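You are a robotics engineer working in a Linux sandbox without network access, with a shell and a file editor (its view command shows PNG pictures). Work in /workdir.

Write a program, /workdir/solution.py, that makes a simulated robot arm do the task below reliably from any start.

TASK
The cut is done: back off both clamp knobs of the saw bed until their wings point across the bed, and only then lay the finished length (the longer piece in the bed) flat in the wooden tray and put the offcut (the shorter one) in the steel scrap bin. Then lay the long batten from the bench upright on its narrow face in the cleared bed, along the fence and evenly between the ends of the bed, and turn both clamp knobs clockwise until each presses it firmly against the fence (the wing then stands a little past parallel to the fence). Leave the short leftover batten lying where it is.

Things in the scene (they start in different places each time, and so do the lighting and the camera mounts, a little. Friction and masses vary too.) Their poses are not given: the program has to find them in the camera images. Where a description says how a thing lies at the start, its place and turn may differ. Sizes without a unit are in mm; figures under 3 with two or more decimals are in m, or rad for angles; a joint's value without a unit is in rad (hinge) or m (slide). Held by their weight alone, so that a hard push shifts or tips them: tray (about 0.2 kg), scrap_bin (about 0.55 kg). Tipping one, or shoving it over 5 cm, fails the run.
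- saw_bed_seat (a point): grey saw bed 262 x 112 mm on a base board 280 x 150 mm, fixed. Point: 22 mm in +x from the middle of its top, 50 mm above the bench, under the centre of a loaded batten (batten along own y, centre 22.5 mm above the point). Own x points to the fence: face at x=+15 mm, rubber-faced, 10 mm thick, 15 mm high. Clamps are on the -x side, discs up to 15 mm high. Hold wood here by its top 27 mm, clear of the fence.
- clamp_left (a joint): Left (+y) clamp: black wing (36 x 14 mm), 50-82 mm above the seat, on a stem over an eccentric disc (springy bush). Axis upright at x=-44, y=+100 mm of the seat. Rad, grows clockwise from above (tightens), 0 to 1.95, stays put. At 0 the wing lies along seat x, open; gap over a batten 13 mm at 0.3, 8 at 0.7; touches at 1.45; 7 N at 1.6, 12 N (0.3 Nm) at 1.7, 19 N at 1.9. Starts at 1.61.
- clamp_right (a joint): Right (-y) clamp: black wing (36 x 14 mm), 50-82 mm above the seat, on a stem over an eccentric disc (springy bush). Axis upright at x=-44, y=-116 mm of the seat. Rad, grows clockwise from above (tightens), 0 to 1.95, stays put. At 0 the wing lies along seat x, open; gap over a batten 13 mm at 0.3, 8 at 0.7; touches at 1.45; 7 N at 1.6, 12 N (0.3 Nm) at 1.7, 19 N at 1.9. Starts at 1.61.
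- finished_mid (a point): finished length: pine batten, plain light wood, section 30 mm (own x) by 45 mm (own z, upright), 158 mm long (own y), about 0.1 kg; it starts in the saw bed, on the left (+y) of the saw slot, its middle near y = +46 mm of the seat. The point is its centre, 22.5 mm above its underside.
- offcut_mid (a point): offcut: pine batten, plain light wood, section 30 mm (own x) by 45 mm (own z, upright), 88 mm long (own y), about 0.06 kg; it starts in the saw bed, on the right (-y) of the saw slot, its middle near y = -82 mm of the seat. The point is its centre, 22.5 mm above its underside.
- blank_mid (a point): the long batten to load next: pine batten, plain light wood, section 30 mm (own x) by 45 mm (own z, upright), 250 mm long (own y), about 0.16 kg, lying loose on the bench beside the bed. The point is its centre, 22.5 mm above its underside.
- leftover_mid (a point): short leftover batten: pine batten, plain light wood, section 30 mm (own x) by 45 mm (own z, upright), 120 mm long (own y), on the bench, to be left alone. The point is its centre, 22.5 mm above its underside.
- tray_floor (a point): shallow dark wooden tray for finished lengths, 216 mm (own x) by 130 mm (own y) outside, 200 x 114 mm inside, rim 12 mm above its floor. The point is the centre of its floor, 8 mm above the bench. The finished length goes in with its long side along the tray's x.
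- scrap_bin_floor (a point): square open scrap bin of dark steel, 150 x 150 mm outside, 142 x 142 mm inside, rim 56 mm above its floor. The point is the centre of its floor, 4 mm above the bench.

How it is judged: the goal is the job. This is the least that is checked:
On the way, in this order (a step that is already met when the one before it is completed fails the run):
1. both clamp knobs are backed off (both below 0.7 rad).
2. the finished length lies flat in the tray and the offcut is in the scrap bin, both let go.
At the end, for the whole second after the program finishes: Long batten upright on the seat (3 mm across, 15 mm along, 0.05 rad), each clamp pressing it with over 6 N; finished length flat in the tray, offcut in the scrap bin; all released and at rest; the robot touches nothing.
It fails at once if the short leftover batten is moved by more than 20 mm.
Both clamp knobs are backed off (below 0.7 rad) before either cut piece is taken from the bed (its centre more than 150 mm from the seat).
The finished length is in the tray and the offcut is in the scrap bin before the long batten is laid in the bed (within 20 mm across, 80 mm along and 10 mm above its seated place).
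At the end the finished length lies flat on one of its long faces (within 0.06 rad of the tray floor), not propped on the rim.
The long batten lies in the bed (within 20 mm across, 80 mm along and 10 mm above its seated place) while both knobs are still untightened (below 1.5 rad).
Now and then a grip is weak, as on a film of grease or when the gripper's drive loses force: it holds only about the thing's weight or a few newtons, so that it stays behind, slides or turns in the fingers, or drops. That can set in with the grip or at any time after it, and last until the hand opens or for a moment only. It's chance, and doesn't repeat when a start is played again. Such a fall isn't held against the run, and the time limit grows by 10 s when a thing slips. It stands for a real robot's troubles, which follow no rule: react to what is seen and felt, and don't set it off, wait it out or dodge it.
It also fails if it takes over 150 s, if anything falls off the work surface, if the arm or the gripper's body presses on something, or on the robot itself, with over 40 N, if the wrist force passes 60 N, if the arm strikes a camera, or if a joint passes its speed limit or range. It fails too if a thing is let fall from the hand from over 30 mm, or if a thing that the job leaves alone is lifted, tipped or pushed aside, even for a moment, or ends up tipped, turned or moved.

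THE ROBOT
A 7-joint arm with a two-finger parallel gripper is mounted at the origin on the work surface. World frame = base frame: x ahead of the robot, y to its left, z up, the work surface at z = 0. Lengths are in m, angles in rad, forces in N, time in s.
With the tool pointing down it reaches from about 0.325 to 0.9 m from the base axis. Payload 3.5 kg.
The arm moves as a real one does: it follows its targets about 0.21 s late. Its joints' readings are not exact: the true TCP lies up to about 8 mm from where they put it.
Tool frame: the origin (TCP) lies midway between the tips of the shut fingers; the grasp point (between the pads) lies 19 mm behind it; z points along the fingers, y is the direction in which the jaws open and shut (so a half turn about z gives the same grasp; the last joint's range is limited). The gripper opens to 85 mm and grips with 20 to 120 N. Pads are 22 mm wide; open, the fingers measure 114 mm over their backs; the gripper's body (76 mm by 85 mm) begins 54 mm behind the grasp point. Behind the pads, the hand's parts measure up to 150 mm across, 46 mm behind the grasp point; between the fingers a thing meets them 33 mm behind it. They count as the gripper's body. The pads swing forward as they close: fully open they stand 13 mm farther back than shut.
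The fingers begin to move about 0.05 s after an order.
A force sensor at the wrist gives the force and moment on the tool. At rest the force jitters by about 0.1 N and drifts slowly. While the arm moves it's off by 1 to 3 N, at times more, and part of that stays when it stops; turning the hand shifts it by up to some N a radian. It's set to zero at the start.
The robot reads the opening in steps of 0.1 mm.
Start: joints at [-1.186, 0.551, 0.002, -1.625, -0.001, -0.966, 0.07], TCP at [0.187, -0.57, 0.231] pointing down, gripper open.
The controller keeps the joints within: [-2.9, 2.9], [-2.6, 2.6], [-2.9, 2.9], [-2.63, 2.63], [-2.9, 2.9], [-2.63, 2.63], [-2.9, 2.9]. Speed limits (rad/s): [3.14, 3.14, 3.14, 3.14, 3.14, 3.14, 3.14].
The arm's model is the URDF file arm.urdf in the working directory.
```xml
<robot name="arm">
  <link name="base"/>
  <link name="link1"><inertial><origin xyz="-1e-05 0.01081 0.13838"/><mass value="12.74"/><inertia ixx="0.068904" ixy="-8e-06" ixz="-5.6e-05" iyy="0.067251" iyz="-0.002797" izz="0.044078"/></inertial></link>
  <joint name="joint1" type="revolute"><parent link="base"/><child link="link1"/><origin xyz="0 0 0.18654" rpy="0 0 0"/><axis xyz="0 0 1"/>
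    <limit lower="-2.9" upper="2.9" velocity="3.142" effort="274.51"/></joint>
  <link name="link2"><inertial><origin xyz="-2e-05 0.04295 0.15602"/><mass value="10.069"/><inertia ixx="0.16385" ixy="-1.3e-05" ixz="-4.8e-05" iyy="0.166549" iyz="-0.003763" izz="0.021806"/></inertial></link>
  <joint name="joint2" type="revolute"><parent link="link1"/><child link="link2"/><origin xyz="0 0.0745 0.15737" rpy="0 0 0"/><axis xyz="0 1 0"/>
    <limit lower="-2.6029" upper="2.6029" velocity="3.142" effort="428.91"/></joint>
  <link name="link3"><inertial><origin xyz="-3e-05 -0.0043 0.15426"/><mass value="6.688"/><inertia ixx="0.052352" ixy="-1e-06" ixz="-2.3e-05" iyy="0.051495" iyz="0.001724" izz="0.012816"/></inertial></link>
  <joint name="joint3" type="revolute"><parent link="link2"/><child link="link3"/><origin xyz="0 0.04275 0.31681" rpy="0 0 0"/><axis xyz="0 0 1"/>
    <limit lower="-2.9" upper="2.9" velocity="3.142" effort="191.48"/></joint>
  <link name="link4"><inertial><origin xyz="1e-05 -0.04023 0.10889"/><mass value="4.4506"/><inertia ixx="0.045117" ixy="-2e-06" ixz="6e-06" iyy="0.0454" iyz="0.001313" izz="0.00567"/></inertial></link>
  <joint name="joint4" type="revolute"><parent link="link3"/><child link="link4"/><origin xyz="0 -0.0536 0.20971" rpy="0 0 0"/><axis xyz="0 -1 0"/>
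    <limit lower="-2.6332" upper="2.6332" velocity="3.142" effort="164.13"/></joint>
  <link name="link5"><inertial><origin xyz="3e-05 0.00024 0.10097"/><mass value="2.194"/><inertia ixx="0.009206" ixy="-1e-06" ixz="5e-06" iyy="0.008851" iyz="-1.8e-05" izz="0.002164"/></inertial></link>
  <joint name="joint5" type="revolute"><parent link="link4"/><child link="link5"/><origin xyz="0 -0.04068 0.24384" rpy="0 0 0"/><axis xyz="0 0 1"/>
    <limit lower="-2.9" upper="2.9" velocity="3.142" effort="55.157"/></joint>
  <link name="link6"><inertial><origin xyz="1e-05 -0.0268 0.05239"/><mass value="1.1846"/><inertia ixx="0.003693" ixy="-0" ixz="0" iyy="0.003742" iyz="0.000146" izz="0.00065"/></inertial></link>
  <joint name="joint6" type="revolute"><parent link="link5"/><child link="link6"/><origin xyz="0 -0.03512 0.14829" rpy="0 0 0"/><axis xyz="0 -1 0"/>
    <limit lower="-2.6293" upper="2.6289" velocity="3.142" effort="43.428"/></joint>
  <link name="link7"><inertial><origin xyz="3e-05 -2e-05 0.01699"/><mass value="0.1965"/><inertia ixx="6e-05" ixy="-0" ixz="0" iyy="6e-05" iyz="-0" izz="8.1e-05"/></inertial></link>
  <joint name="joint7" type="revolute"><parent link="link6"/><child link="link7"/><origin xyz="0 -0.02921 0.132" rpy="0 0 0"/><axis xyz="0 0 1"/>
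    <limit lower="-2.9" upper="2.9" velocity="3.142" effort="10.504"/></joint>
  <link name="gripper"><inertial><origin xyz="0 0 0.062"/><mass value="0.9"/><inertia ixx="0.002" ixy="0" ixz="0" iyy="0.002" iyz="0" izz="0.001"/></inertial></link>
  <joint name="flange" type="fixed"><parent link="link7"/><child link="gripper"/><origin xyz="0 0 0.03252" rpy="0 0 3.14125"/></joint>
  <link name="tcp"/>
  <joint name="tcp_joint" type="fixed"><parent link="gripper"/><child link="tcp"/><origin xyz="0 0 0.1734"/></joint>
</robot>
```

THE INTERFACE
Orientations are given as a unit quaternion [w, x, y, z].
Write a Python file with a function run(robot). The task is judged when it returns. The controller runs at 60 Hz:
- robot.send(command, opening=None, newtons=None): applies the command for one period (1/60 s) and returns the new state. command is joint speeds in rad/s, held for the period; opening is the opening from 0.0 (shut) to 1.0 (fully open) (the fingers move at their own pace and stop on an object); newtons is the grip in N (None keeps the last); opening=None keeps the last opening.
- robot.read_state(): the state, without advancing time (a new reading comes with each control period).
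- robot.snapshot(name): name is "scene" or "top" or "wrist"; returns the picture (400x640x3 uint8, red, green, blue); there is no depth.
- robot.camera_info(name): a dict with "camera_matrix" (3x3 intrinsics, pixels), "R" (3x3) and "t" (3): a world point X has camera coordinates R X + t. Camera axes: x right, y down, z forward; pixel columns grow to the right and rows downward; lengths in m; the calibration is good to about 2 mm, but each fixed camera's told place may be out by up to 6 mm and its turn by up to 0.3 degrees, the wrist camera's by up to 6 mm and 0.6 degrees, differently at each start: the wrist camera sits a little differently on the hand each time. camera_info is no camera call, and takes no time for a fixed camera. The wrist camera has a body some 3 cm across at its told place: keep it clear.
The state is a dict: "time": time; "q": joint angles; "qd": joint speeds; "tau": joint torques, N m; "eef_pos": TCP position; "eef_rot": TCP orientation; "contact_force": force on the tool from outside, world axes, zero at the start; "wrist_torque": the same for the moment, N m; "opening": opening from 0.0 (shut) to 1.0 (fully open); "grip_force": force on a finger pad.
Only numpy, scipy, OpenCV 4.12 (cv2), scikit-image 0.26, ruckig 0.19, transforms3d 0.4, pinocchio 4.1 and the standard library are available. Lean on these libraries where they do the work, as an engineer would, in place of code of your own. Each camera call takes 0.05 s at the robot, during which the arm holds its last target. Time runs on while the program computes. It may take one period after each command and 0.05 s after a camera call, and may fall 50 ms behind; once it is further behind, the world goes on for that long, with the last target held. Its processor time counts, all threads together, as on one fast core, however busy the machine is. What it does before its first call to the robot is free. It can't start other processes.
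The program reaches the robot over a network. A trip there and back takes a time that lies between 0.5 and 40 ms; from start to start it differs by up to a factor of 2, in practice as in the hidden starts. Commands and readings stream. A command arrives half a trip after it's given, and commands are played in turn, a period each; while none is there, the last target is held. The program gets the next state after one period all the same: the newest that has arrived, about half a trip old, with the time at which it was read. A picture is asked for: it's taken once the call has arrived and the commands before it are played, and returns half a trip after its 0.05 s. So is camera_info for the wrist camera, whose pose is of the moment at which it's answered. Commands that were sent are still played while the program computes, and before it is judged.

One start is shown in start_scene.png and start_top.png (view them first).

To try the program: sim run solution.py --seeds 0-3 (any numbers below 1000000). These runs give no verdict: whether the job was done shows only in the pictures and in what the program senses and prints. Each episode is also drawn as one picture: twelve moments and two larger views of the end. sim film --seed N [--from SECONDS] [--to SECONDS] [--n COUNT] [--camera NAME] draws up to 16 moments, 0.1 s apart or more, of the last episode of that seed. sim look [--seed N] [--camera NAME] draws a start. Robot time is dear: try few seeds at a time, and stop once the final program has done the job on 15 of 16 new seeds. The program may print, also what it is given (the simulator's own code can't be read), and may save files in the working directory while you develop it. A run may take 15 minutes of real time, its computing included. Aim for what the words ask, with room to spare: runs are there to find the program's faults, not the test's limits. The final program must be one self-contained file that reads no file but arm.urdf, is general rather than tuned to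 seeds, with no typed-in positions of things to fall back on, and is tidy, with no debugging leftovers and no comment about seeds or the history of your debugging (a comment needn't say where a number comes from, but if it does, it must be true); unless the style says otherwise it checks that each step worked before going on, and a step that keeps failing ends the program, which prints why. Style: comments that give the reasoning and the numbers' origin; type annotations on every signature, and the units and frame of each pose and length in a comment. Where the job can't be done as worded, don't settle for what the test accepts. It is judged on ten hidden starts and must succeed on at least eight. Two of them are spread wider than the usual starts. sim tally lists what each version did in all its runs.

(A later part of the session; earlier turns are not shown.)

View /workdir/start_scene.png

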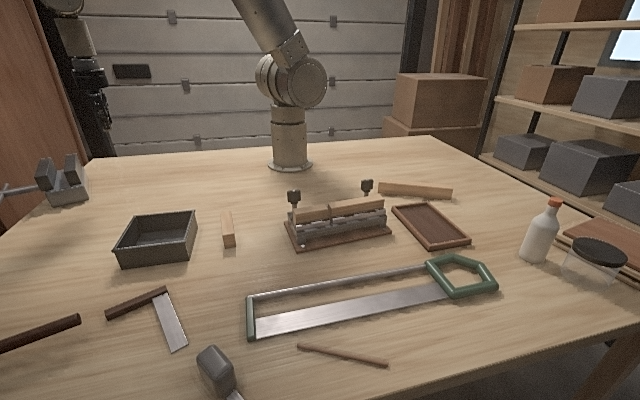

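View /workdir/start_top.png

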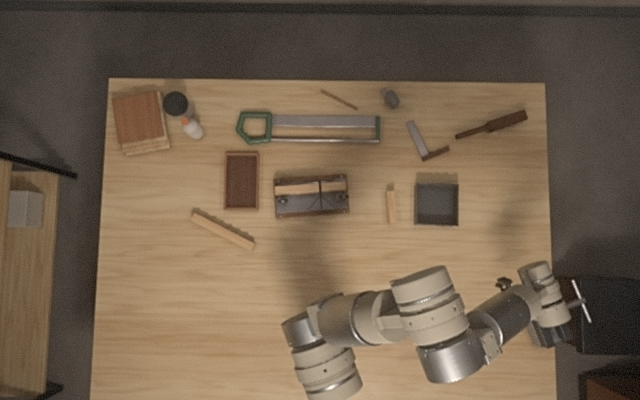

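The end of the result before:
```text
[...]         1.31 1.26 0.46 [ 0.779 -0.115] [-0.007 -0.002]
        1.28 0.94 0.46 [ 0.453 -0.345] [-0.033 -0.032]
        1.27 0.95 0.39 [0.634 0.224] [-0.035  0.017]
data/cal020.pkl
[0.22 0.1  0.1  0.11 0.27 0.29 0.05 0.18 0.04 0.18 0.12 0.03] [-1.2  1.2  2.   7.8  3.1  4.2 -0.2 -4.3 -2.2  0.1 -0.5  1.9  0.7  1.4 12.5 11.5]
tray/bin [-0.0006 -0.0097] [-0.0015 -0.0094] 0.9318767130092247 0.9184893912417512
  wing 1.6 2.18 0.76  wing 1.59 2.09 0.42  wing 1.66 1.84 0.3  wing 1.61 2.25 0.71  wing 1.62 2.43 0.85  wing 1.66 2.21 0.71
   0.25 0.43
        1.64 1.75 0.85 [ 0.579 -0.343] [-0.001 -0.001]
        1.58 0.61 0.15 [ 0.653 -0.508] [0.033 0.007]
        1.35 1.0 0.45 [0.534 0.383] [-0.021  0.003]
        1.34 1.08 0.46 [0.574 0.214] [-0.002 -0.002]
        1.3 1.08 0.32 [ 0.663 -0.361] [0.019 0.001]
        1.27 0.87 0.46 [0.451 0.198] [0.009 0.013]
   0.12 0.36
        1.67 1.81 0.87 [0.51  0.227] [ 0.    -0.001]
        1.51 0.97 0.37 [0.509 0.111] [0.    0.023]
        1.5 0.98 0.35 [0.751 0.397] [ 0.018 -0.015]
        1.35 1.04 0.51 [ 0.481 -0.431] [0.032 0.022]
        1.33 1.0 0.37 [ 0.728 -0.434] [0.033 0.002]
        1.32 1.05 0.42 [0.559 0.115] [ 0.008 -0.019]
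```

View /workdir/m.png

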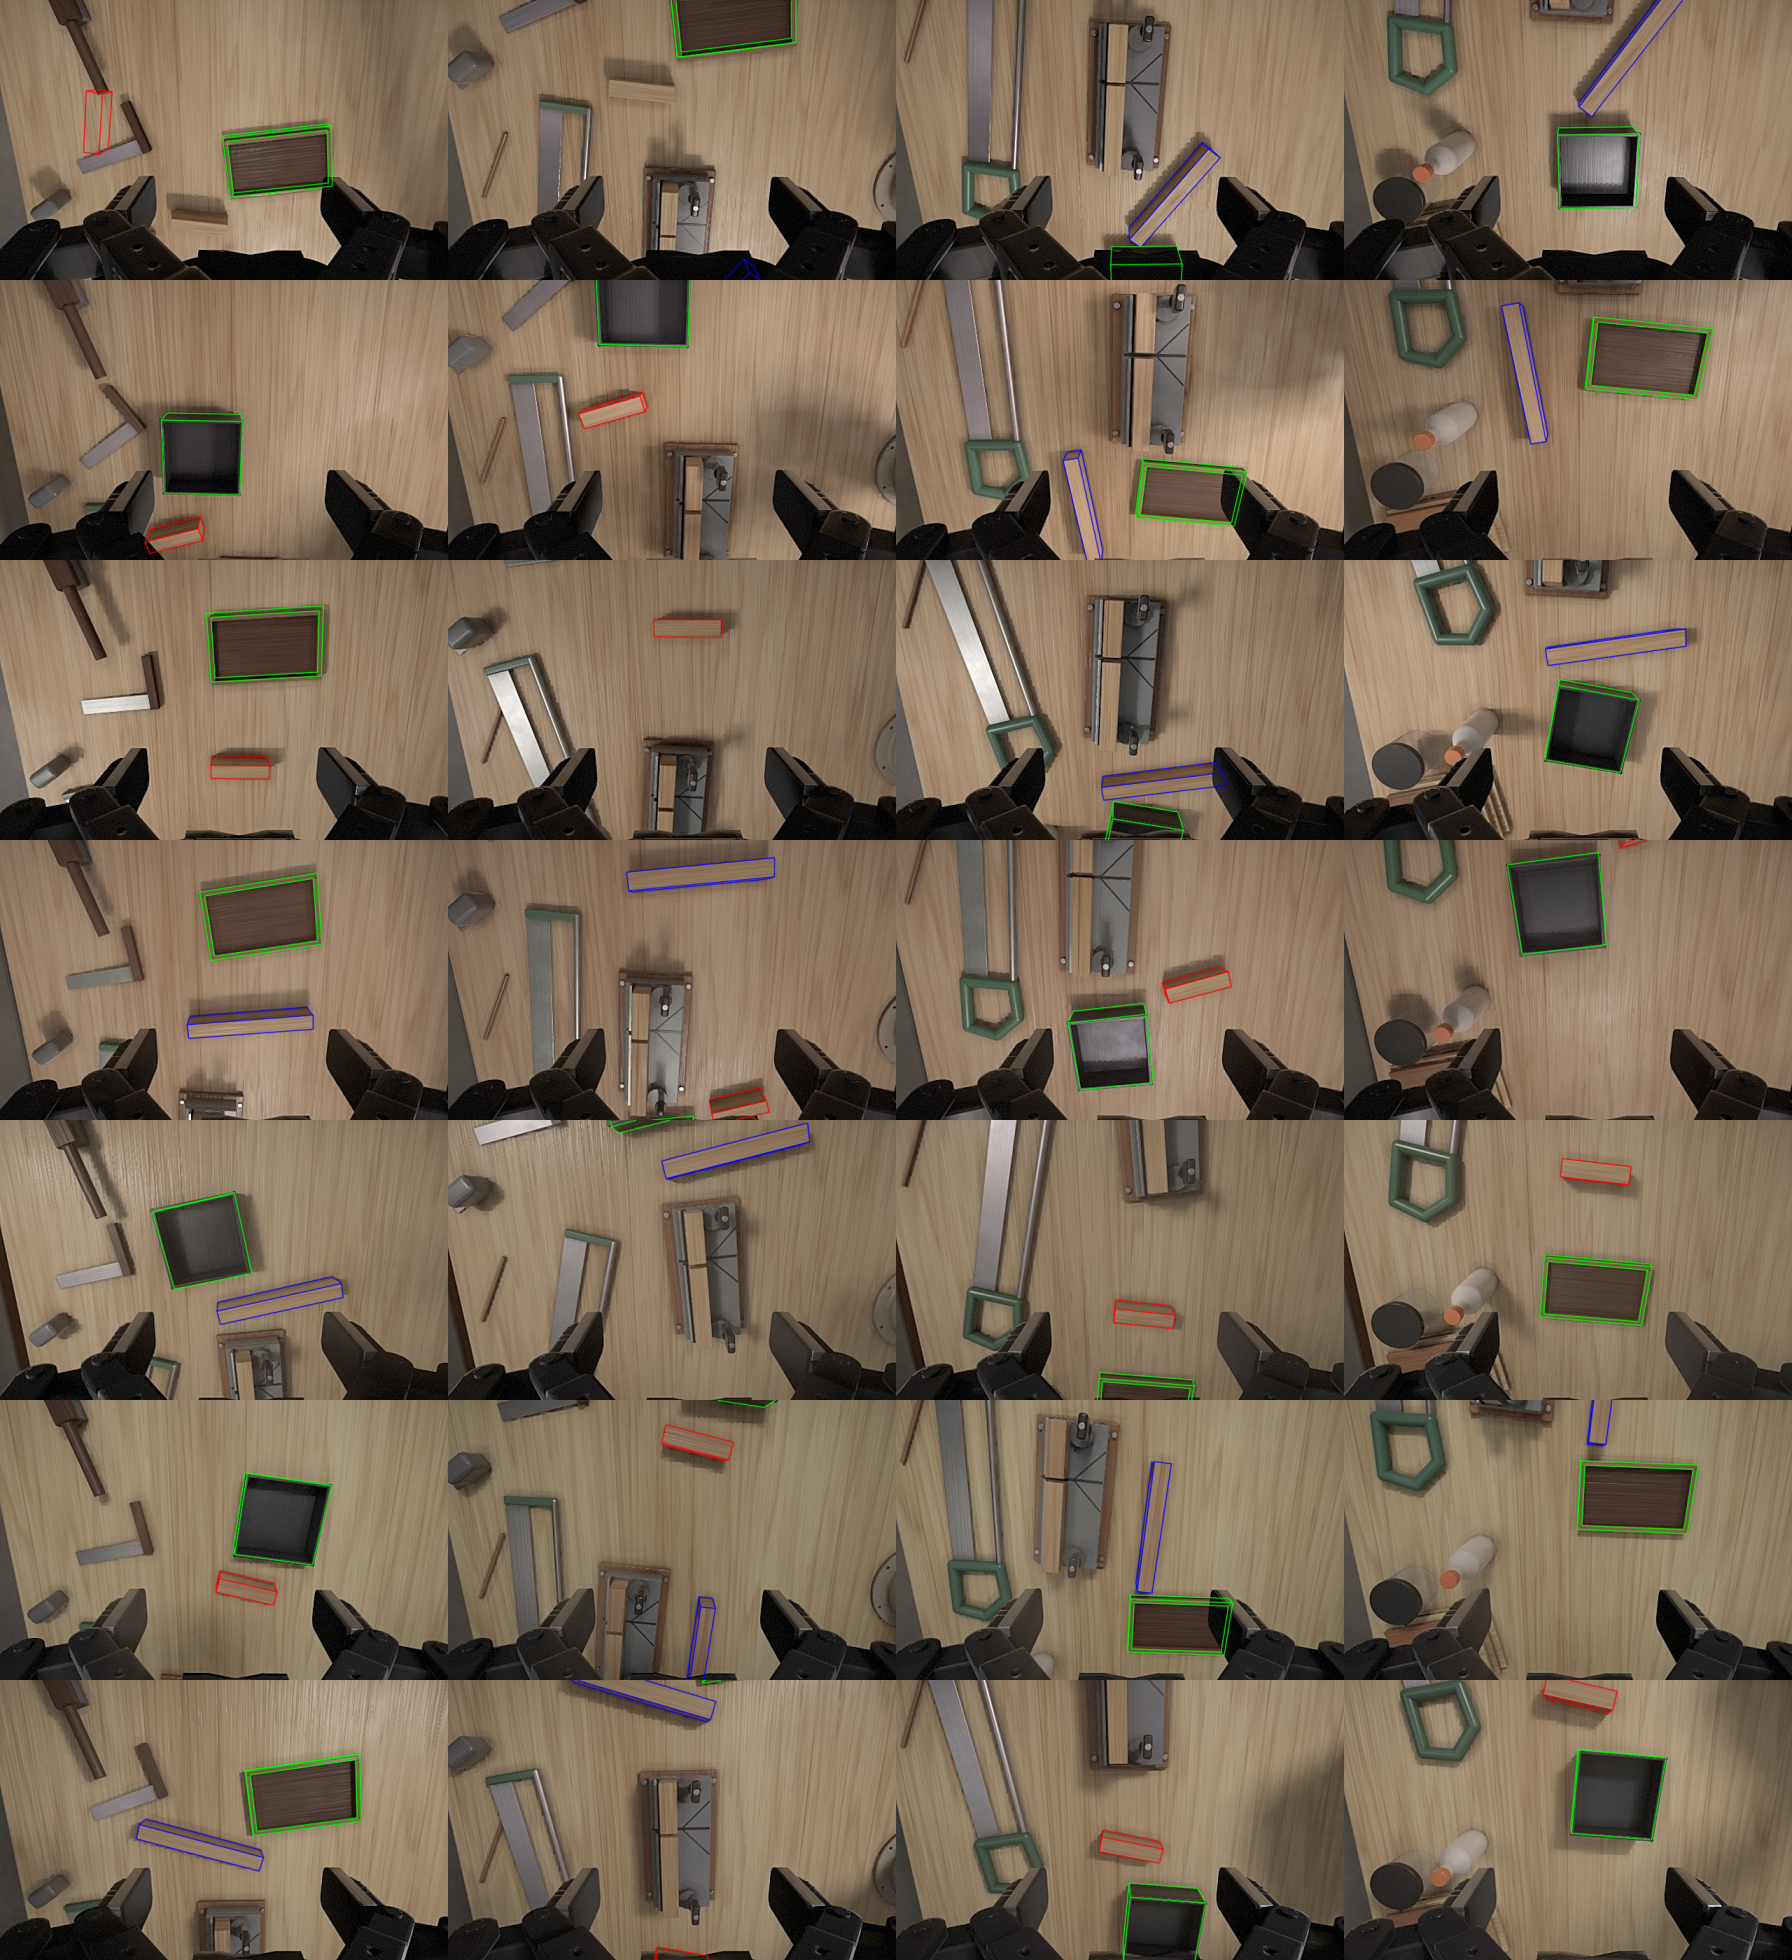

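```bash
cd /workdir; python3 - <<'E'
p1=open('dev/p1.py').read(); p2=open('dev/p2.py').read(); p3=open('dev/p3.py').read()
a=p1.index('DECOYS = '); b=p1.index('def on_plane(')
p1=p1[:a]+'''NOISE_STEP = 0.012  # about what pixel noise alone gives as a step in log colour


class EdgeMatch:
    """Compares a model's edges with pictures, at poses (world, m) close to an anchor pose."""

    # Copies of the model, shifted up to 4 cm off any real edge, tell how rough the background is in
    # each edge's direction: a step along the bench's grain must be far higher to mean anything.
    DECOYS = nudges(np.c_[np.random.default_rng(0).uniform(-0.04, 0.04, (25, 3)), np.zeros((25, 3))])

    def __init__(self, edges: Array, anchor: Array, views: Sequence[View], blur: float) -> None:
        # The gradient is averaged with its sign over stretches of up to 5 cm: noise and crossing
        # grain cancel, while what lies behind an edge may still change along it.
        parts = (np.linalg.norm(edges[:, 1] - edges[:, 0], axis=1) / 0.05).astype(int) + 1
        owner = np.repeat(np.arange(len(edges)), parts)
        share = np.concatenate([(np.arange(6 * n) + 0.5) / (6 * n) for n in parts]).reshape(-1, 6, 1)
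        stretches = edges[owner, None, 0] * (1 - share) + edges[owner, None, 1] * share
        self.anchor, self.blur = anchor, blur
        self.sights: list[tuple[View, Array, Array]] = []
        self.owners = owner[:0]
        for view in views:
            eye = transform(np.linalg.inv(anchor), view.pose[:3, 3])
            facing = np.einsum("nfk,nk->nf", edges[:, 2:], eye - edges[:, 0]).max(axis=1) > 0
            shown = facing[owner] & (view.shows(transform(anchor, stretches)).sum(axis=1) >= 4)
            if shown.any():
                points = np.float32(np.insert(stretches[shown].reshape(-1, 3), 3, 1, axis=1).T)
                rough = np.median(self.steps(view, points, anchor @ self.DECOYS), axis=0)
                self.sights.append((view, points, rough + NOISE_STEP))
                self.owners = np.r_[self.owners, owner[shown]]

    def steps(self, view: View, points: Array, poses: Array) -> Array:
        """Colour steps (pose, stretch, channel) across stretches of six points (own frame, m)."""
        image = np.float32(view.matrix() @ poses) @ points
        u, v = image[:, 0] / image[:, 2], image[:, 1] / image[:, 2]
        du, dv = (w[:, 5::6, None] - w[:, ::6, None] for w in (u, v))
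        gu, gv = (cv2.resize(cv2.remap(part, u, v, cv2.INTER_LINEAR), du.shape[1::-1],
                             interpolation=cv2.INTER_AREA) for part in view.gradients(self.blur))
        return np.abs(gu * dv - gv * du) / (np.hypot(du, dv) + 1e-6)

    def salience(self, poses: Array) -> Array:
        """Squared steps (pose, stretch), where 1 is three times the background's roughness."""
        return np.hstack([np.zeros((len(poses), 0))] + [
            ((self.steps(view, points, poses) / rough / 3) ** 2).sum(axis=2)
            for view, points, rough in self.sights])

    def score(self, poses: Array) -> Array:
        """The match at each pose. The logarithm stops one strong foreign edge from outweighing
        many faint true ones."""
        return (np.log1p(self.salience(poses)) ** 0.6).sum(axis=1) / max(1, len(self.owners))

    def support(self) -> float:
        """From 0 to 1, how well all the edges show at the anchor. A chance fit borrows some edges
        from other things but hardly all, so the weaker two thirds decide."""
        salience = self.salience(self.anchor[None])[0]
        shown = salience / (salience + 1)
        each = np.sort([shown[self.owners == edge].mean() for edge in set(self.owners)])
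        return float(each[:len(each) * 2 // 3].mean()) if len(each) >= 3 else 0.0


def fit(edges: Array, guess: Array, views: Sequence[View], reach: Sequence[float],
        blurs: Sequence[float] = (3.0, 1.5, 1.0, 1.0)) -> tuple[Array, float]:
    """Best pose (world, m) and its support, searched on ever finer grids around a guess. Reach:
    the half ranges, three at most, of shifts (m) along and turns (rad) about the thing's axes."""
    span, best = np.array(reach, float), guess
    for blur in blurs:
        grid = itertools.product(*(np.linspace(-half, half, 9) if half else [0.0] for half in span))
        poses = best @ nudges(np.array(list(grid)))
        best = poses[EdgeMatch(edges, best, views, blur).score(poses).argmax()]
        span /= 3
    return best, EdgeMatch(edges, best, views, 1.0).support()


def fit_freely(edges: Array, guess: Array, views: Sequence[View]) -> tuple[Array, float]:
    """Like fit, in all six degrees of freedom, for a batten that may lie propped on something."""
    span, best = np.array([0.02, 0.03, 0.02, 0.45, 0.45, 0.15]), guess  # m and rad
    for blur in (3.0, 1.5, 1.0):
        match = EdgeMatch(edges, best, views, blur)
        found = differential_evolution(lambda x: -match.score(match.anchor @ nudges(x.T)),
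                                       np.c_[-span, span], x0=np.zeros(6), popsize=10, maxiter=25,
                                       vectorized=True, updating="deferred", polish=False, seed=0)
        best = best @ nudges(found.x[None])[0]
        span /= 2.5
    return best, EdgeMatch(edges, best, views, 1.0).support()


'''+p1[b:]
a=p1.index('def pine_share')
p1=p1[:a]+'''def pine_share(colour: Array) -> Array:
    """1 where a View's colour could be pine (the bench passes too), 0 on steel, black and brown.
    Lit pine measured about 4.9, 0.19 and 0.22 in the three channels."""
    light, red, yellow = np.moveaxis(colour, -1, 0)
    return (np.clip((red + yellow - 0.20) / 0.1, 0, 1) * np.clip((light - 4.0) / 0.25, 0, 1)
            * np.clip((red - 0.03) / 0.05, 0, 1) * np.clip((0.62 * yellow + 0.2 - red) / 0.06, 0, 1))


def wood_only(view: View) -> View:
    """The view with everything within 4 pixels of something other than light wood masked out, so
    that tools and fixtures cannot lend their edges to a batten on the bench."""
    foreign = np.uint8(pine_share(cv2.GaussianBlur(view.colour, (0, 0), 1.0)) < 0.15)
    foreign = cv2.dilate(foreign, np.ones((9, 9)))
    return View(view.rgb, view.intrinsics, view.pose, view.usable * (1 - foreign))
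'''
p1=p1.replace("from dataclasses import dataclass","from dataclasses import dataclass, replace").replace("Iterable, ","")
open('dev/p1.py','w').write(p1)

p2=p2.replace('''def camera_pose(''','''def hand_place(pose: Array, near_heading: float) -> Array:
    """The hand place of a TCP pose (world, m), its heading within a half turn of the one given."""
    axis = np.cross([0, 0, -1], pose[:3, 2])
    lean = axis / np.sinc(np.arccos(np.clip(-pose[2, 2], -1, 1)) / np.pi)
    heading = yaw_of(pin.exp3(-lean) @ pose[:3, :3])
    return hand_at(pose[:3, 3], near_heading + wrap(heading - near_heading), lean[:2])


def camera_pose(''')
a=p2.index("        pose = self.tcp()\n        lean"); b=p2.index("        self.rest()\n")
p2=p2[:a]+"        self.place = hand_place(self.tcp(), self.joints[0] - self.joints[6])\n"+p2[b:]
a=p2.index("        # The open fingers fill"); b=p2.index("        self.planner =")
p2=p2[:a]+"        self.opening, self.newtons = 1.0, GRIP_FORCE  # as ordered\n"+p2[b:]
p2=p2.replace("self.robot.send(speeds)","self.robot.send(speeds, self.opening, self.newtons)")
p2=p2.replace("STROKE = 0.085  # m, full opening\n","STROKE = 0.085  # m, full opening\nGRIP_FORCE = 70.0  # N; across a 22 mm pad it gives several times the knobs' 0.3 N m\n")
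p2=p2.replace('''        view = View(rgb, self.intrinsics, self.tcp() @ self.mount, self.beside_fingers)
        return view, np.array(self.state["q"])
''','''        # The fingers fill the picture's lower corners (pixels, read off sample pictures, with room
        # for the mount's error).
        usable = np.ones(rgb.shape[:2], np.float32)
        gap = max(0, round(120 * self.state["opening"] - 30))
        usable[255:, :333 - gap] = usable[255:, 333 + gap:] = usable[375:] = 0
        return View(rgb, self.intrinsics, self.tcp() @ self.mount, usable), np.array(self.state["q"])

    def gap(self) -> float:
        """The measured distance between the pads (m)."""
        return self.state["opening"] * STROKE

    def open_to(self, gap: float) -> None:
        """Order a distance between the pads (m); they go there during the next moves."""
        self.opening = min(1.0, gap / STROKE)

    def await_fingers(self) -> None:
        """Wait until the fingers have stopped, on a thing or where they were sent."""
        self.wait(0.15)
        for _ in range(15):
            before = self.gap()
            self.wait(0.1)
            if abs(self.gap() - before) < 0.0003:
                return

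    def force(self) -> Array:
        """Force on the tool (world axes, N). Its zero wanders, so only changes count."""
        return np.array(self.state["contact_force"])

    def halt(self) -> None:
        """Stop after a contact: the command runs ahead of the arm, so it is called back to where
        the hand is now."""
        here = hand_place(self.tcp(), self.place[3])
        for _ in range(6):
            self.command(here)
        self.rest()

    def brake(self) -> None:
        """Come to a smooth stop from a move in free space."""
        self.plan.control_interface = ruckig.ControlInterface.Velocity
        self.move(self.place)
        self.plan.control_interface = ruckig.ControlInterface.Position
        self.rest()

    def feel(self, goal: Array, speed: float, limit: float) -> bool:
        """Move to a hand place at speed (m/s) until the force against the motion has grown by limit
        (N). Returns whether it did, that is, whether something was met."""
        direction = goal[:3] - self.place[:3]
        direction /= np.linalg.norm(direction) + 1e-9
        start = self.force()

        def met() -> bool:
            """Whether the force against the motion has passed the limit."""
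            return bool((start - self.force()) @ direction > limit)

        self.move(goal, speed, until=met)
        for _ in range(24):  # the arm is still on its way when the command has arrived
            if met():
                self.halt()
                return True
            self.wait(PERIOD)
        return False
''')
open('dev/p2.py','w').write(p2)
E
cat > dev/p4.py <<'E'


# ---------------------------------------------------------------------------------------------
# Battens, and room for the hand around them.
# ---------------------------------------------------------------------------------------------
Box = tuple[Array, Sequence[float]]  # pose of the centre (world, m) and size (m)

GRIP_DEPTH = 0.024  # m of a batten between the pads: 3 mm short of what the fence allows
PLAY = 0.018  # m by which the fingers open beyond a batten; neighbours may be 2 cm away
# The tool frame in a batten's frame: x, where the camera is, along it, and the jaws across it.
ASTRIDE = np.array([[0, 1, 0, 0], [1, 0, 0, 0], [0, 0, -1, 0], [0, 0, 0, 1.0]])


@dataclass
class Batten:
    """A batten as it lies. Own y runs along it, own z leaves the face that is most nearly up."""

    name: str
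    length: float  # m
    pose: Array  # of its centre; world, m
    width: float = WIDTH  # m along own x; swapped with the height when it lies on a wide face
    height: float = HEIGHT  # m along own z

    def edges(self) -> Array:
        """Its edges in its own frame (m)."""
        return box_edges((self.width, self.length), -self.height / 2, self.height / 2)

    def box(self) -> Box:
        """The room it takes (world, m)."""
        return self.pose, (self.width, self.length, self.height)

    def ends(self) -> Array:
        """The centres of its two end faces (world, m)."""
        return transform(self.pose, [(0, -self.length / 2, 0), (0, self.length / 2, 0)])

    def pine(self, views: Sequence[View]) -> float:
        """The share of its top face that has the colour of pine in the views."""
        spots = transform(self.pose, [(x * self.width, y * self.length, self.height / 2)
                                      for x in (-0.3, 0, 0.3) for y in np.linspace(-0.45, 0.45, 12)])
        shares = []
        for view in views:
            column, row = np.round(view.project(spots[view.shows(spots)])).astype(int).T
            shares += list(pine_share(view.colour[row, column]))
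        return float(np.mean(shares)) if shares else 0.0


def walls(pose: Array, outside: Sequence[float], inside: Sequence[float], rim: float) -> list[Box]:
    """The four walls of a container at a pose (world, on the bench); sizes in m."""
    x, y = np.add(outside, inside) / 4
    thick = (outside[0] - inside[0]) / 2
    return [(pose @ pose_at(sign * x, 0, rim / 2), (thick, outside[1], rim)) for sign in (1, -1)] + [
        (pose @ pose_at(0, sign * y, rim / 2), (outside[0], thick, rim)) for sign in (1, -1)]


def hand_outline(gap: float) -> Array:
    """Points (tool frame, m) on the outside of the hand with its pads a gap (m) apart, from the
    description's sizes: pads, backs of the fingers, knuckles, body."""
    knuckle = 0.075 - 0.35 * (STROKE - gap)  # they fold in more slowly than the pads do
    profile = np.array([(0.011, gap / 2, 0), (0.011, gap / 2 + 0.010, 0),
                        (0.013, gap / 2 + 0.0145, -0.035), (0.019, knuckle, -0.065),
                        (0.019, knuckle, -0.073), (0.038, 0.043, -0.073), (0.038, 0, -0.073)])
    line = np.linspace(profile[:-1], profile[1:], 5).reshape(-1, 3)
    return np.concatenate([line * (x, y, 1) for x in (-1, 0, 1) for y in (-1, 1)])


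def clearance(points: Array, boxes: Sequence[Box]) -> float:
    """The least distance (m) from world points (m) to the boxes; negative inside one."""
    beyond = np.array([np.abs((points - pose[:3, 3]) @ pose[:3, :3]) - np.divide(size, 2)
                       for pose, size in boxes])
    return float((np.linalg.norm(beyond.clip(0), axis=2) + beyond.max(axis=2).clip(None, 0)).min())


# ---------------------------------------------------------------------------------------------
# The job.
# ---------------------------------------------------------------------------------------------
TRIES = 5  # of any one step
CARRY_Z = SEAT_Z + WING_TOP + 0.018  # m, underside of a carried batten: over the knobs
TRAVEL_Z = CARRY_Z + HEIGHT - GRIP_DEPTH  # m, of the TCP between places
KNOB_START = 1.61  # rad
KNOB_OPEN = 0.05  # rad: across the bed, just short of the end stop at 0
KNOB_TIGHT = 1.78  # rad: about 15 N, midway between 7 N at 1.6 and the end stop at 1.95


class Job:
    """What is known about the scene, and the steps of the job."""

    def __init__(self, robot: Any) -> None:
        self.arm = Arm(robot)
        self.wings = dict.fromkeys(KNOBS, KNOB_START)  # rad, as last seen or left
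        info = robot.camera_info("top")
        top = View(robot.snapshot("top"), np.array(info["camera_matrix"]), camera_pose(info))
        self.survey(top)

    def report(self, text: str) -> None:
        """Print a line of progress."""
        print(f"{self.arm.state['time']:5.1f} s  {text}")

    # --- Finding things ---

    def survey(self, top: View) -> None:
        """Find the fixtures roughly in the top view, calibrate the wrist camera on the knobs, and
        measure everything with it, so that all poses (world, m) share the arm's own errors."""
        arm = self.arm
        rough_seat = fit(LOADED_BED_EDGES, find_fixtures(BenchMap(top))[0], [top],
                         on_plane(0.015, 0.1))[0]
        # Four overlapping pictures from 0.56 m cover what the arm can reach in front of it.
        shots = []
        for y in (-0.42, -0.14, 0.14, 0.42):
            arm.move(arm.aim(np.array([0.53, y, 0]), 0.56, -np.pi / 2))
            shots.append(arm.look())
            if len(shots) == 1:
                arm.adopt_readings()  # before its first move the arm sags below its target
        # Turning the hand shows the camera's offset across the tool, leaning it the one along it.
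        between_knobs = transform(rough_seat, (-0.04, -0.008, 0.05))
        for heading, lean in ((1.4, (-0.35, 0)), (0.4, (0, -0.15)), (-0.3, (0, 0.15)),
                              (-1.4, (0.35, 0)))[::-1]:
            arm.move(arm.aim(between_knobs, 0.33, yaw_of(rough_seat) + heading, lean))
            shots.append(arm.look())
        self.seat = calibrate(arm, shots, rough_seat)
        arm.adopt_readings()
        views = [view for view, _ in shots]

        top.pose[:3, 3] += (self.seat - rough_seat)[:3, 3]
        self.bench = BenchMap(top)
        _, tray, scrap_bin = find_fixtures(self.bench)
        self.tray, tray_support = fit(TRAY_EDGES, tray, views[:4], on_plane(0.02, 0.12))
        self.bin, bin_support = fit(BIN_EDGES, scrap_bin, views[:4], on_plane(0.02, 0.12))
        if min(tray_support, bin_support) < 0.5:
            raise Failure("the wrist camera does not confirm the tray and the bin")
        self.finished = Batten("finished length", FINISHED_LENGTH,
                               self.seat @ pose_at(0, FINISHED_Y, HEIGHT / 2))
        self.offcut = Batten("offcut", OFFCUT_LENGTH, self.seat @ pose_at(0, OFFCUT_Y, HEIGHT / 2))
        wood = [wood_only(view) for view in views]
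        self.blank = self.find_on_bench("long batten", BLANK_LENGTH, wood)
        self.leftover = self.find_on_bench("leftover", LEFTOVER_LENGTH, wood)
        self.battens = [self.finished, self.offcut, self.blank, self.leftover]

    def find_on_bench(self, name: str, length: float, views: Sequence[View]) -> Batten:
        """The upright batten of a length (m) on the free bench, whose place is then taken."""
        def bare(pose: Array) -> bool:
            """Whether a batten at this pose (world, m) would lie clear of other things."""
            return self.bench.is_bare(pose, (WIDTH + 0.02, length))

        edges = batten_edges(length)
        tops = batten_candidates(views[:4], pose_at(0.53, 0, HEIGHT), (0.6, 1.3), WIDTH, length, 14,
                                 bare)
        # A top face is easily taken for the side face or the shadow next to it: hence the reach.
        fits = [fit(edges, top @ pose_at(0, 0, -HEIGHT / 2), views[:4], (0.028, 0.03, 0, 0, 0, 0.07))
                for _, top in tops]
        fits = [(pose, support) for pose, support in fits if bare(pose)]
        if not fits:
            raise Failure(f"the {name} does not show on the bench")
        pose, support = max(fits, key=lambda found: found[1])
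        print("DBG", name, sorted([(round(s, 2), p[:2, 3].round(2).tolist()) for p, s in fits])[::-1][:4])
        self.bench.take(pose, (WIDTH + 0.01, length))
        return Batten(name, length, pose)

    def locate(self, batten: Batten) -> None:
        """Measure a batten's pose afresh: where it should lie or, failing that, around there."""
        arm, centre = self.arm, batten.pose[:3, 3]
        arm.open_to(STROKE)
        heading = arm.heading_for(centre, yaw_of(batten.pose) + np.pi / 2)
        # From a little to one side, so that a side face shows as well as the top.
        view_point = arm.aim(centre, 0.26 + 0.45 * batten.length, heading)
        view_point[:3] += 0.05 * batten.pose[:3, 0] * np.sign(-centre @ batten.pose[:3, 0]) * (1, 1, 0)
        self.travel(view_point)
        views = [arm.look()[0]]
        pose, support = fit(batten.edges(), batten.pose, views, (0.012, 0.02, 0, 0, 0, 0.1))
        pine = replace(batten, pose=pose).pine(views)
        print("DBG locate", batten.name, round(support, 2), round(pine, 2), ((np.linalg.inv(batten.pose) @ pose)[:3, 3] * 1000).round(1))
        if support > 0.55 and pine > 0.8:
            batten.pose = pose
        else:
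            self.search(batten)

    def search(self, batten: Batten) -> None:
        """Find a batten that has fallen, however it lies, around its last known pose."""
        raise Failure("lost")

    def obstacles(self, besides: Batten) -> list[Box]:
        """Boxes (world, m) around what the hand must not touch while it handles one batten."""
        seat = self.seat
        boxes = [(pose_at(0.5, 0, -0.05), (2, 2, 0.1)),  # the bench
                 (seat @ pose_at(BED_MID_X, 0, 0.008 - SEAT_Z), (*BOARD_SIZE, 0.016)),
                 (seat @ pose_at(BED_MID_X, 0, -SEAT_Z / 2), (*BED_SIZE, SEAT_Z)),
                 (seat @ pose_at(0.020, 0, 0), (0.010, BED_SIZE[1], 0.030))]  # the fence
        for knob, (x, y) in KNOBS.items():
            boxes += [(seat @ pose_at(x, y, WING_TOP - WING_SIZE[2] / 2, -self.wings[knob]), WING_SIZE),
                      (seat @ pose_at(x, y, 0.025), (0.022, 0.022, 0.05))]  # the stem
        return (boxes + walls(self.tray, TRAY_SIZE, TRAY_INSIDE, TRAY_RIM)
                + walls(self.bin, BIN_SIZE, BIN_INSIDE, BIN_RIM)
                + [other.box() for other in self.battens if other is not besides])

    # --- Moving about ---

    def rise(self) -> None:
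        """Go straight up to the travelling height, if below it."""
        if self.arm.place[2] < TRAVEL_Z - 0.001:
            self.arm.move(np.r_[self.arm.place[:2], TRAVEL_Z, self.arm.place[3:]], 0.25)

    def travel(self, place: Array) -> None:
        """Take the empty hand to a hand place at or above the travelling height."""
        self.rise()
        self.arm.move(np.r_[place[:2], max(place[2], TRAVEL_Z), place[3:]])

    # --- Knobs ---

    def set_knob(self, knob: str, target: float) -> None:
        """Turn a knob until it is seen to stand at the target angle (rad)."""
        for attempt in range(TRIES + 1):
            axis = self.inspect_knob(knob, target)
            if abs(self.wings[knob] - target) < 0.1:
                self.report(f"{knob} knob stands at {self.wings[knob]:.2f} rad")
                return
            if attempt < TRIES:
                self.twist(knob, axis, target)
        raise Failure(f"the {knob} knob stays at {self.wings[knob]:.2f} rad, not {target}")

    def wing_heading(self, knob: str, target: float) -> float:
        """The heading (rad) along a knob's wing from which it can be turned to the target."""
        return self.arm.heading_for(screw_pose(self.seat, knob)[:3, 3],
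                                    yaw_of(self.seat) - self.wings[knob], self.wings[knob] - target)

    def inspect_knob(self, knob: str, target: float) -> Array:
        """Look at a knob from above, note its angle, and return the top of its axis (world, m)."""
        arm, head = self.arm, screw_pose(self.seat, knob)
        arm.open_to(0.05)
        # The wing's rounded long sides show 11.5 to 13 mm apart in the plane of the screw head.
        sides = np.concatenate([box_edges((0.031, width), 0, 0)[[1, 3]]
                                for width in (0.0115, 0.0122, 0.0129)])
        angles = np.arange(-0.2, 2.15, 0.01)
        for _ in range(3):
            self.travel(hand_at(head[:3, 3] + (0, 0, 0.04), self.wing_heading(knob, target)))
            view = arm.look()[0]
            axis = find_screw(view, head, 0.005)
            if axis is None:
                continue
            poses = np.array([pose_at(*axis, yaw_of(head) - angle) for angle in angles])
            expected = self.wings[knob]
            match = EdgeMatch(sides, pose_at(*axis, yaw_of(head) - expected), [view], 1.0)
            self.wings[knob] = float(angles[match.score(poses).argmax()])
            print("DBG knob", knob, ((axis - head[:3, 3]) * 1000).round(2), round(expected, 2), round(self.wings[knob], 2))
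            if abs(self.wings[knob] - expected) < 0.3:  # else look again, from along the wing
                return axis
        raise Failure(f"the {knob} knob cannot be made out")

    def twist(self, knob: str, axis: Array, target: float) -> None:
        """Grip a knob's wing under the top of its axis (world, m) and turn it towards the target
        (rad). Gives up early if the wing prises the fingers apart or the forces grow."""
        arm = self.arm
        heading = self.wing_heading(knob, target)
        # 20 mm of the wing between the pads leaves the tips 17 mm above a batten in the bed.
        grip = hand_at(axis - (0, 0, 0.021), heading)
        arm.open_to(0.036)
        arm.move(hand_at(axis + (0, 0, 0.012), heading), 0.2)
        if arm.feel(grip, 0.06, 10.0):
            return
        force, torque = arm.force(), arm.state["wrist_torque"][2]
        arm.open_to(0.0)
        arm.await_fingers()
        closed = arm.gap()

        def in_trouble() -> bool:
            """Whether the grip gives way, or the hand strains (m, N, N m)."""
            return bool(arm.gap() > closed + 0.004 or np.linalg.norm(arm.force() - force) > 30
                        or abs(arm.state["wrist_torque"][2] - torque) > 1.2)

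        if abs(closed - WING_SIZE[1]) < 0.004:
            grip[3] += self.wings[knob] - target  # the angle grows clockwise, the heading against it
            if arm.move(grip, spin=1.2, until=in_trouble):
                arm.settle()
                self.wings[knob] = target
            else:
                arm.halt()
                self.wings[knob] -= arm.place[3] - heading
                self.report(f"the turn of the {knob} knob was broken off")
        arm.open_to(0.036)
        arm.await_fingers()

    # --- Battens ---

    def deliver(self, batten: Batten, goal: Array, arrived: Callable[[Batten], bool]) -> None:
        """Move a batten until it is seen to have arrived. Goal: the pose (world, m) on the surface
        under its centre, with y along it."""
        for attempt in range(TRIES + 1):
            self.locate(batten)
            if arrived(batten):
                self.report(f"the {batten.name} is in place")
                return
            if attempt < TRIES:
                self.transfer(batten, goal)
        raise Failure(f"the {batten.name} is not in place after {TRIES} tries")

    def choose_grip(self, batten: Batten) -> Array:
        """The TCP pose (world, m) for a grip across a batten, as near its middle and as deep as
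        the things around it allow. The batten's frame is turned to match the hand's heading."""
        heading = self.arm.heading_for(batten.pose[:3, 3], yaw_of(batten.pose) + np.pi / 2)
        if np.cos(heading - yaw_of(batten.pose) - np.pi / 2) < 0:
            batten.pose = batten.pose @ pose_at(0, 0, 0, np.pi)
        boxes, outline = self.obstacles(batten), hand_outline(batten.width + PLAY)
        most = min(0.05, batten.length / 2 - 0.015)
        options = []
        for shift, lack in itertools.product(np.linspace(-most, most, 21), (0.0, 0.005, 0.010)):
            height = max(batten.height / 2 - GRIP_DEPTH, 0.008 - batten.height / 2) + lack
            grip = batten.pose @ pose_at(0, shift, height) @ ASTRIDE
            # Room beyond 10 mm is worth nothing; the tips may come close to what is under them.
            room = min(0.010, clearance(transform(grip, outline) + (0, 0, 0.004), boxes))
            options.append((room - 0.06 * abs(shift) - 0.6 * lack, grip, room, shift, lack))
        print("DBG grip", np.round(max(options, key=lambda option: option[0])[2:], 4))
        return max(options, key=lambda option: option[0])[1]

    def holds(self, batten: Batten) -> bool:
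        """Whether the fingers stand as far apart as the batten is wide."""
        return abs(self.arm.gap() - batten.width) < 0.004

    def see_in_hand(self, batten: Batten, held: Array) -> Array:
        """A held batten's pose in the tool frame (m), given the expected one. Between the pads it
        can only sink or pitch, which the width and taper of its top face in the picture show."""
        view, tcp = self.arm.look()[0], self.arm.tcp()
        top = np.concatenate([
            box_edges((batten.width, batten.length / 8), 0, batten.height / 2,
                      (0, batten.length * (part - 3.5) / 8))[[0, 2]] for part in range(8)])
        pose, support = fit(top, tcp @ held, [view], (0, 0, 0.016, 0.3, 0, 0), (5.0, 2.0, 1.0, 1.0))
        change = np.linalg.inv(tcp @ held) @ pose
        print("DBG inhand", round(support, 2), (change[:3, 3] * 1000).round(1), round(change[2, 1], 3), round(self.arm.state["grip_force"], 1), round(self.arm.gap(), 4))
        return np.linalg.inv(tcp) @ pose if support > 0.5 else held

    def transfer(self, batten: Batten, goal: Array) -> None:
        """One try at picking a batten up and laying it on a goal pose (world, m). However it ends,
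        the hand is empty and the batten's pose is the best guess of where it lies."""
        arm = self.arm
        grip_pose = self.choose_grip(batten)
        grip = hand_place(grip_pose, arm.heading_for(grip_pose[:3, 3], yaw_of(grip_pose)))
        approach = np.r_[transform(grip_pose, (0, 0, -0.045)), grip[3:]]
        arm.open_to(batten.width + PLAY)
        self.travel(approach)
        arm.move(approach, 0.25)
        arm.settle()
        if arm.feel(grip, 0.06, 8.0):
            self.report(f"the fingers met something on the way to the {batten.name}")
            return
        arm.open_to(0.0)
        arm.await_fingers()
        if not self.holds(batten):
            self.report(f"the fingers did not close on the {batten.name}")
            return self.let_go(batten)

        # A first look from 2 cm up: a weak grip shows here, where a fall is harmless.
        held = np.linalg.inv(grip_pose) @ batten.pose
        arm.move(grip + (0, 0, 0.02, 0, 0, 0), 0.1)
        seen = self.see_in_hand(batten, held)
        slip = np.linalg.inv(held) @ seen
        if not self.holds(batten) or abs(slip[2, 3]) > 0.006 or abs(slip[2, 1]) > 0.08:
            self.report(f"the {batten.name} slipped as it was lifted")
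            if self.holds(batten):
                arm.feel(grip, 0.015, 6.0)
            return self.let_go(batten)

        heading = arm.heading_for(goal[:3, 3], yaw_of(goal) + np.pi / 2)
        laid = pose_at(*goal[:3, 3], heading - np.pi / 2) @ pose_at(0, 0, batten.height / 2)
        above = hand_place(laid @ np.linalg.inv(held), heading)
        above[2] += CARRY_Z - goal[2, 3]
        lifted = np.r_[grip[:2], max(above[2], grip[2] + 0.05), grip[3:]]
        lowered = np.r_[above[:2], above[2] - CARRY_Z + goal[2, 3] + 0.05, above[3:]]
        for place, speed in ((lifted, 0.25), (above, 0.3), (lowered, 0.2)):
            if not self.carry(batten, held, place, speed):
                return
        held = self.see_in_hand(batten, held)
        if self.holds(batten):
            self.lay_down(batten, hand_place(laid @ np.linalg.inv(held), heading))
        batten.pose = laid
        self.let_go(batten)

    def carry(self, batten: Batten, held: Array, place: Array, speed: float) -> bool:
        """Take a batten, held at a pose in the tool frame (m), to a hand place at speed (m/s).
        Returns False if it fell on the way."""
        if self.arm.move(place, speed, 1.2, until=lambda: not self.holds(batten)):
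            return True
        self.report(f"the {batten.name} fell out of the hand")
        fell_from = self.arm.tcp() @ held
        batten.pose = pose_at(*fell_from[:2, 3], batten.height / 2, yaw_of(fell_from))
        self.arm.brake()
        return False

    def lay_down(self, batten: Batten, place: Array) -> None:
        """Lower a held batten by feel to a hand place at which it should just rest."""
        arm, up = self.arm, np.array([0, 0, 1.0, 0, 0, 0])
        arm.move(np.r_[place[:2], arm.place[2], place[3:]], 0.1, 0.8)
        met = arm.feel(place + 0.007 * up, 0.05, 8.0) or arm.feel(place - 0.006 * up, 0.012, 4.0)
        print("DBG contact", met, round((arm.tcp()[2, 3] - place[2]) * 1000, 1))
        if batten is self.blank and abs(arm.place[2] - place[2]) < 0.006:
            # Slide it up to the fence, so that the clamps need not drag it there.
            arm.move(arm.place + 0.0005 * up, 0.05)
            met = arm.feel(arm.place + np.r_[self.seat[:3, 0], 0, 0, 0] * (FENCE_GAP + 0.0015), 0.01, 5.0)
            print("DBG fence", met, ((arm.tcp()[:3, 3] - place[:3]) @ self.seat[:3, :3] * 1000).round(1))

    def let_go(self, batten: Batten) -> None:
        """Open the fingers off a batten and withdraw along them until they are clear of it."""
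        arm = self.arm
        arm.open_to(batten.width + PLAY)
        arm.await_fingers()
        if np.hypot(*arm.place[4:]) > 0.05:
            arm.move(np.r_[transform(hand_pose(arm.place), (0, 0, -0.04)), arm.place[3:]], 0.15)
        self.rise()

    def in_tray(self, batten: Batten) -> bool:
        """Whether a batten lies flat on the tray's floor, along the tray and off its rim."""
        ends = transform(np.linalg.inv(self.tray), batten.ends())
        return bool(np.all(np.abs(ends[:, :2]) + (0.002, batten.width / 2) < np.divide(TRAY_INSIDE, 2))
                    and np.all(np.abs(ends[:, 2] - TRAY_FLOOR - batten.height / 2) < 0.007)
                    and abs(ends[0, 1] - ends[1, 1]) < 0.04)

    def in_bin(self, batten: Batten) -> bool:
        """Whether a batten lies inside the bin, below its rim."""
        ends = transform(np.linalg.inv(self.bin), batten.ends())
        return bool(np.all(np.abs(ends[:, :2]) < np.divide(BIN_INSIDE, 2))
                    and np.all(ends[:, 2] < BIN_RIM - 0.015))

    def in_bed(self, batten: Batten) -> bool:
        """Whether a batten stands on the seat, centred to half of the 15 mm allowed, and within
        4 mm of the fence, which the clamps close."""
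        ends = transform(np.linalg.inv(self.seat), batten.ends()) - (0, 0, HEIGHT / 2)
        return bool(batten.width == WIDTH and np.all(np.abs(ends[:, ::2]) < (0.004, 0.006))
                    and abs(ends[:, 1].mean()) < 0.0075)

    def work(self) -> None:
        """The steps of the job, in their order."""
        for knob in KNOBS:
            self.set_knob(knob, KNOB_OPEN)
        self.deliver(self.finished, self.tray @ pose_at(0, 0, TRAY_FLOOR, np.pi / 2), self.in_tray)
        # Of the bin's two axes, the one nearer the bed's spares the hand a turn.
        along_bed = yaw_of(self.seat) + wrap(yaw_of(self.bin) - yaw_of(self.seat), np.pi / 2)
        self.deliver(self.offcut, pose_at(*self.bin[:2, 3], BIN_FLOOR, along_bed), self.in_bin)
        self.deliver(self.blank, self.seat @ pose_at(-FENCE_GAP, 0), self.in_bed)
        for knob in KNOBS:
            self.set_knob(knob, KNOB_TIGHT)
        self.locate(self.blank)
        print("DBG final", (transform(np.linalg.inv(self.seat), self.blank.ends()) * 1000).round(1).tolist())
        if not self.in_bed(self.blank):
            raise Failure("the long batten shifted as it was clamped")


FENCE_GAP = 0.005  # m


def run(robot: Any) -> None:
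    """Do the job, or stop clear of everything and print why not."""
    try:
        job = Job(robot)
        job.work()
        job.report("done")
    except Failure as failure:
        print(f"Stopped: {failure}.")
E
cat dev/p1.py dev/p2.py dev/p3.py dev/p4.py > solution.py
cat > dev/rec.py <<'E'
import pickle,time,traceback,numpy as np
exec(compile(open('solution.py').read(),'solution.py','exec'))
_run=run
class Rec:
    def __init__(s,r): s.r=r; s.log=[]; s.pics=[]; s.st=None
    def send(s,c,o=None,n=None):
        s.st=s.r.send(c,o,n); s.log.append((s.st,o,n)); return s.st
    def read_state(s): s.st=s.r.read_state(); return s.st
    def snapshot(s,n):
        im=s.r.snapshot(n); s.pics.append((n,s.st,im)); return im
    def camera_info(s,n):
        ci=s.r.camera_info(n); s.pics.append(('info_'+n,s.st,ci)); return ci
def run(robot):
    r=Rec(robot)
    try: _run(r)
    except Exception: traceback.print_exc(); print(traceback.format_exc())
    finally:
        f='data/run_%d.pkl'%time.time_ns(); pickle.dump((r.log,r.pics),open(f,'wb')); print(f)
E
cat > dev/go.sh <<'E'
sim run ${2:-dev/rec.py} --seeds $1 > r.log; cat r.log; python3 dev/ren.py r.log run
E
time bash dev/go.sh 0-1
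```

```text
seed 0: ran (101.46 s, 3.01 s of it while the program computed)
  peaks (forces smoothed over 0.04 s; joint_speed as a share of its limit): {'wrist_N': 11.24, 'joint_speed': 0.6}
  printed:
    [0.13 0.24 0.06 0.13 0.21 0.07 0.12 0.2  0.11 0.22 0.2 ] [-2.8 -2.4  0.3  3.7  5.6  6.1 -0.1 -2.6 -2.4  1.4 -0.7  0.3  1.  -4.6
      1.1 13.4]
    DBG long batten [(0.55, [0.63, 0.33]), (0.55, [0.63, 0.32]), (0.43, [0.55, -0.25]), (0.35, [0.65, 0.32])]
    DBG leftover [(0.85, [0.49, -0.24]), (0.84, [0.49, -0.24]), (0.35, [0.71, 0.41]), (0.18, [0.55, -0.25])]
    DBG knob left [0.1  0.18 0.  ] 1.61 1.62
    DBG knob left [-0.01 -0.04  0.  ] 0.05 0.04
     26.1 s  left knob stands at 0.04 rad
    DBG knob right [0.1  0.11 0.  ] 1.61 1.6
    DBG knob right [ 0.02 -0.17  0.  ] 0.05 0.04
     34.0 s  right knob stands at 0.04 rad
    DBG locate finished length 0.79 1.0 [-1.4  2.5  0. ]
    DBG grip [0.01 0.   0.  ]
    DBG inhand 0.99 [-0.  -0.  -3.7] 0.078 71.8 0.0285
    DBG inhand 0.83 [-0.  -0.2 -0.6] 0.017 71.7 0.0285
    DBG contact True -0.1
    DBG locate finished length 0.84 1.0 [ 0.3 -0.2  0. ]
     49.2 s  the finished length is in place
    DBG locate offcut 0.93 1.0 [-0.8  1.5  0. ]
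    DBG grip [0.01 0.   0.  ]
    DBG inhand 0.97 [-0.  -0.4 -5.7] 0.155 71.6 0.0285
     55.5 s  the offcut slipped as it was lifted
    DBG locate offcut 0.9 1.0 [0.2 1.1 0. ]
    DBG grip [ 0.01   -0.0029  0.    ]
    DBG inhand 0.96 [ 0. -2. -5.] 0.18 71.3 0.0285
     63.8 s  the offcut slipped as it was lifted
    DBG locate offcut 0.89 1.0 [0.2 0.2 0. ]
    DBG grip [ 0.01   -0.0029  0.    ]
    DBG inhand 0.96 [ 0.  -2.1 -4.6] 0.204 70.7 0.0285
     72.1 s  the offcut slipped as it was lifted
    DBG locate offcut 0.88 1.0 [0.4 0.  0. ]
    DBG grip [ 0.0099 -0.0029  0.    ]
    DBG inhand 0.95 [ 0.  -2.1 -4.6] 0.204 70.6 0.0285
     80.3 s  the offcut slipped as it was lifted
    DBG locate offcut 0.89 1.0 [0.4 0.2 0. ]
    DBG grip [ 0.01   -0.0058  0.    ]
    DBG inhand 0.98 [ 0.  -0.3  1.3] 0.008 71.0 0.0285
    DBG inhand 0.98 [-0.  -0.2 -3.9] 0.13 71.0 0.0285
    DBG contact True 1.2
    DBG locate offcut 0.94 1.0 [-1.1 -0.2  0. ]
     98.4 s  the offcut is in place
    DBG locate long batten 0.44 1.0 [-0.1 -1.1  0. ]
    Stopped: lost.
    data/run_1799214746585804540.pkl
seed 1: ran (110.39 s, 2.99 s of it while the program computed)
  peaks (forces smoothed over 0.04 s; joint_speed as a share of its limit): {'wrist_N': 8.43, 'joint_speed': 0.72}
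  printed:
    [0.08 0.11 0.21 0.19 0.14 0.14 0.14 0.34 0.1  0.13] [ 3.8 -1.1 -0.1  4.6  0.1  5.4  0.1 -2.7 -3.   1.9 -1.   1.   1.5  4.9
     -7.8  6. ]
    DBG long batten [(0.79, [0.61, -0.34]), (0.78, [0.61, -0.34]), (0.68, [0.61, -0.33]), (0.52, [0.6, 0.29])]
    DBG leftover [(0.75, [0.53, 0.29]), (0.75, [0.53, 0.29]), (0.75, [0.53, 0.29]), (0.45, [0.56, 0.26])]
    DBG knob left [0.11 0.44 0.  ] 1.61 1.61
    DBG knob left [-0.25  0.18  0.  ] 0.05 0.05
     25.7 s  left knob stands at 0.05 rad
    DBG knob right [0.22 0.11 0.  ] 1.61 1.6
    DBG knob right [-0.15 -0.08  0.  ] 0.05 0.05
     33.6 s  right knob stands at 0.05 rad
    DBG locate finished length 0.76 1.0 [-0.3  1.7  0. ]
    DBG grip [0.01 0.   0.  ]
    DBG inhand 0.99 [ 0.  -0.4  2.1] -0.017 72.5 0.0285
    DBG inhand 0.91 [ 0.  -0.3 -1. ] 0.017 72.5 0.0285
    DBG contact True -0.0
    DBG locate finished length 0.9 1.0 [0.  0.7 0. ]
     49.4 s  the finished length is in place
    DBG locate offcut 0.92 1.0 [ 0. -2.  0.]
    DBG grip [ 0.01   -0.0058  0.    ]
    DBG inhand 0.95 [-0.  -0.   0.7] -0.094 70.9 0.0285
     55.7 s  the offcut slipped as it was lifted
    DBG locate offcut 0.91 1.0 [-0.2 -0.4  0. ]
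    DBG grip [ 0.01   -0.0058  0.    ]
    DBG inhand 0.94 [-0.  -0.  -0.9] -0.053 71.5 0.0285
    DBG inhand 0.95 [ -0.    1.1 -10. ] 0.21 71.5 0.0285
    DBG contact True -1.4
    DBG locate offcut 0.93 1.0 [-0.7 -1.6  0. ]
     74.1 s  the offcut is in place
    DBG locate long batten 0.78 1.0 [0.2 1.9 0. ]
    DBG grip [0.01 0.   0.  ]
    DBG inhand 0.67 [ 0.  -0.3 -2.4] 0.014 72.4 0.0285
    DBG inhand 0.98 [ 0.  -0.4  3.7] -0.014 72.3 0.0285
    DBG contact True 4.1
    DBG fence True [5.1 0.2 5.1]
    DBG locate long batten 0.6 1.0 [-4.8  0.2  0. ]
     91.4 s  the long batten is in place
    DBG knob left [-0.18  0.16  0.  ] 0.05 0.05
    DBG knob left [0.21 0.57 0.  ] 1.78 1.77
     99.4 s  left knob stands at 1.77 rad
    DBG knob right [-0.09 -0.18  0.  ] 0.05 0.05
    DBG knob right [0.25 0.29 0.  ] 1.78 1.77
    107.5 s  right knob stands at 1.77 rad
    DBG locate long batten 0.65 1.0 [-0.1 -0.6  0. ]
    DBG final [[-0.3, 125.4, 22.5], [0.1, -124.6, 22.5]]
    108.9 s  done
    data/run_1799214754529702641.pkl
seed 0 drawn, picture: /workdir/pics/film_35_0.png
seed 1 drawn, picture: /workdir/pics/film_35_1.png
2 run

real	2m1.027s
user	0m0.052s
sys	0m0.018s
```

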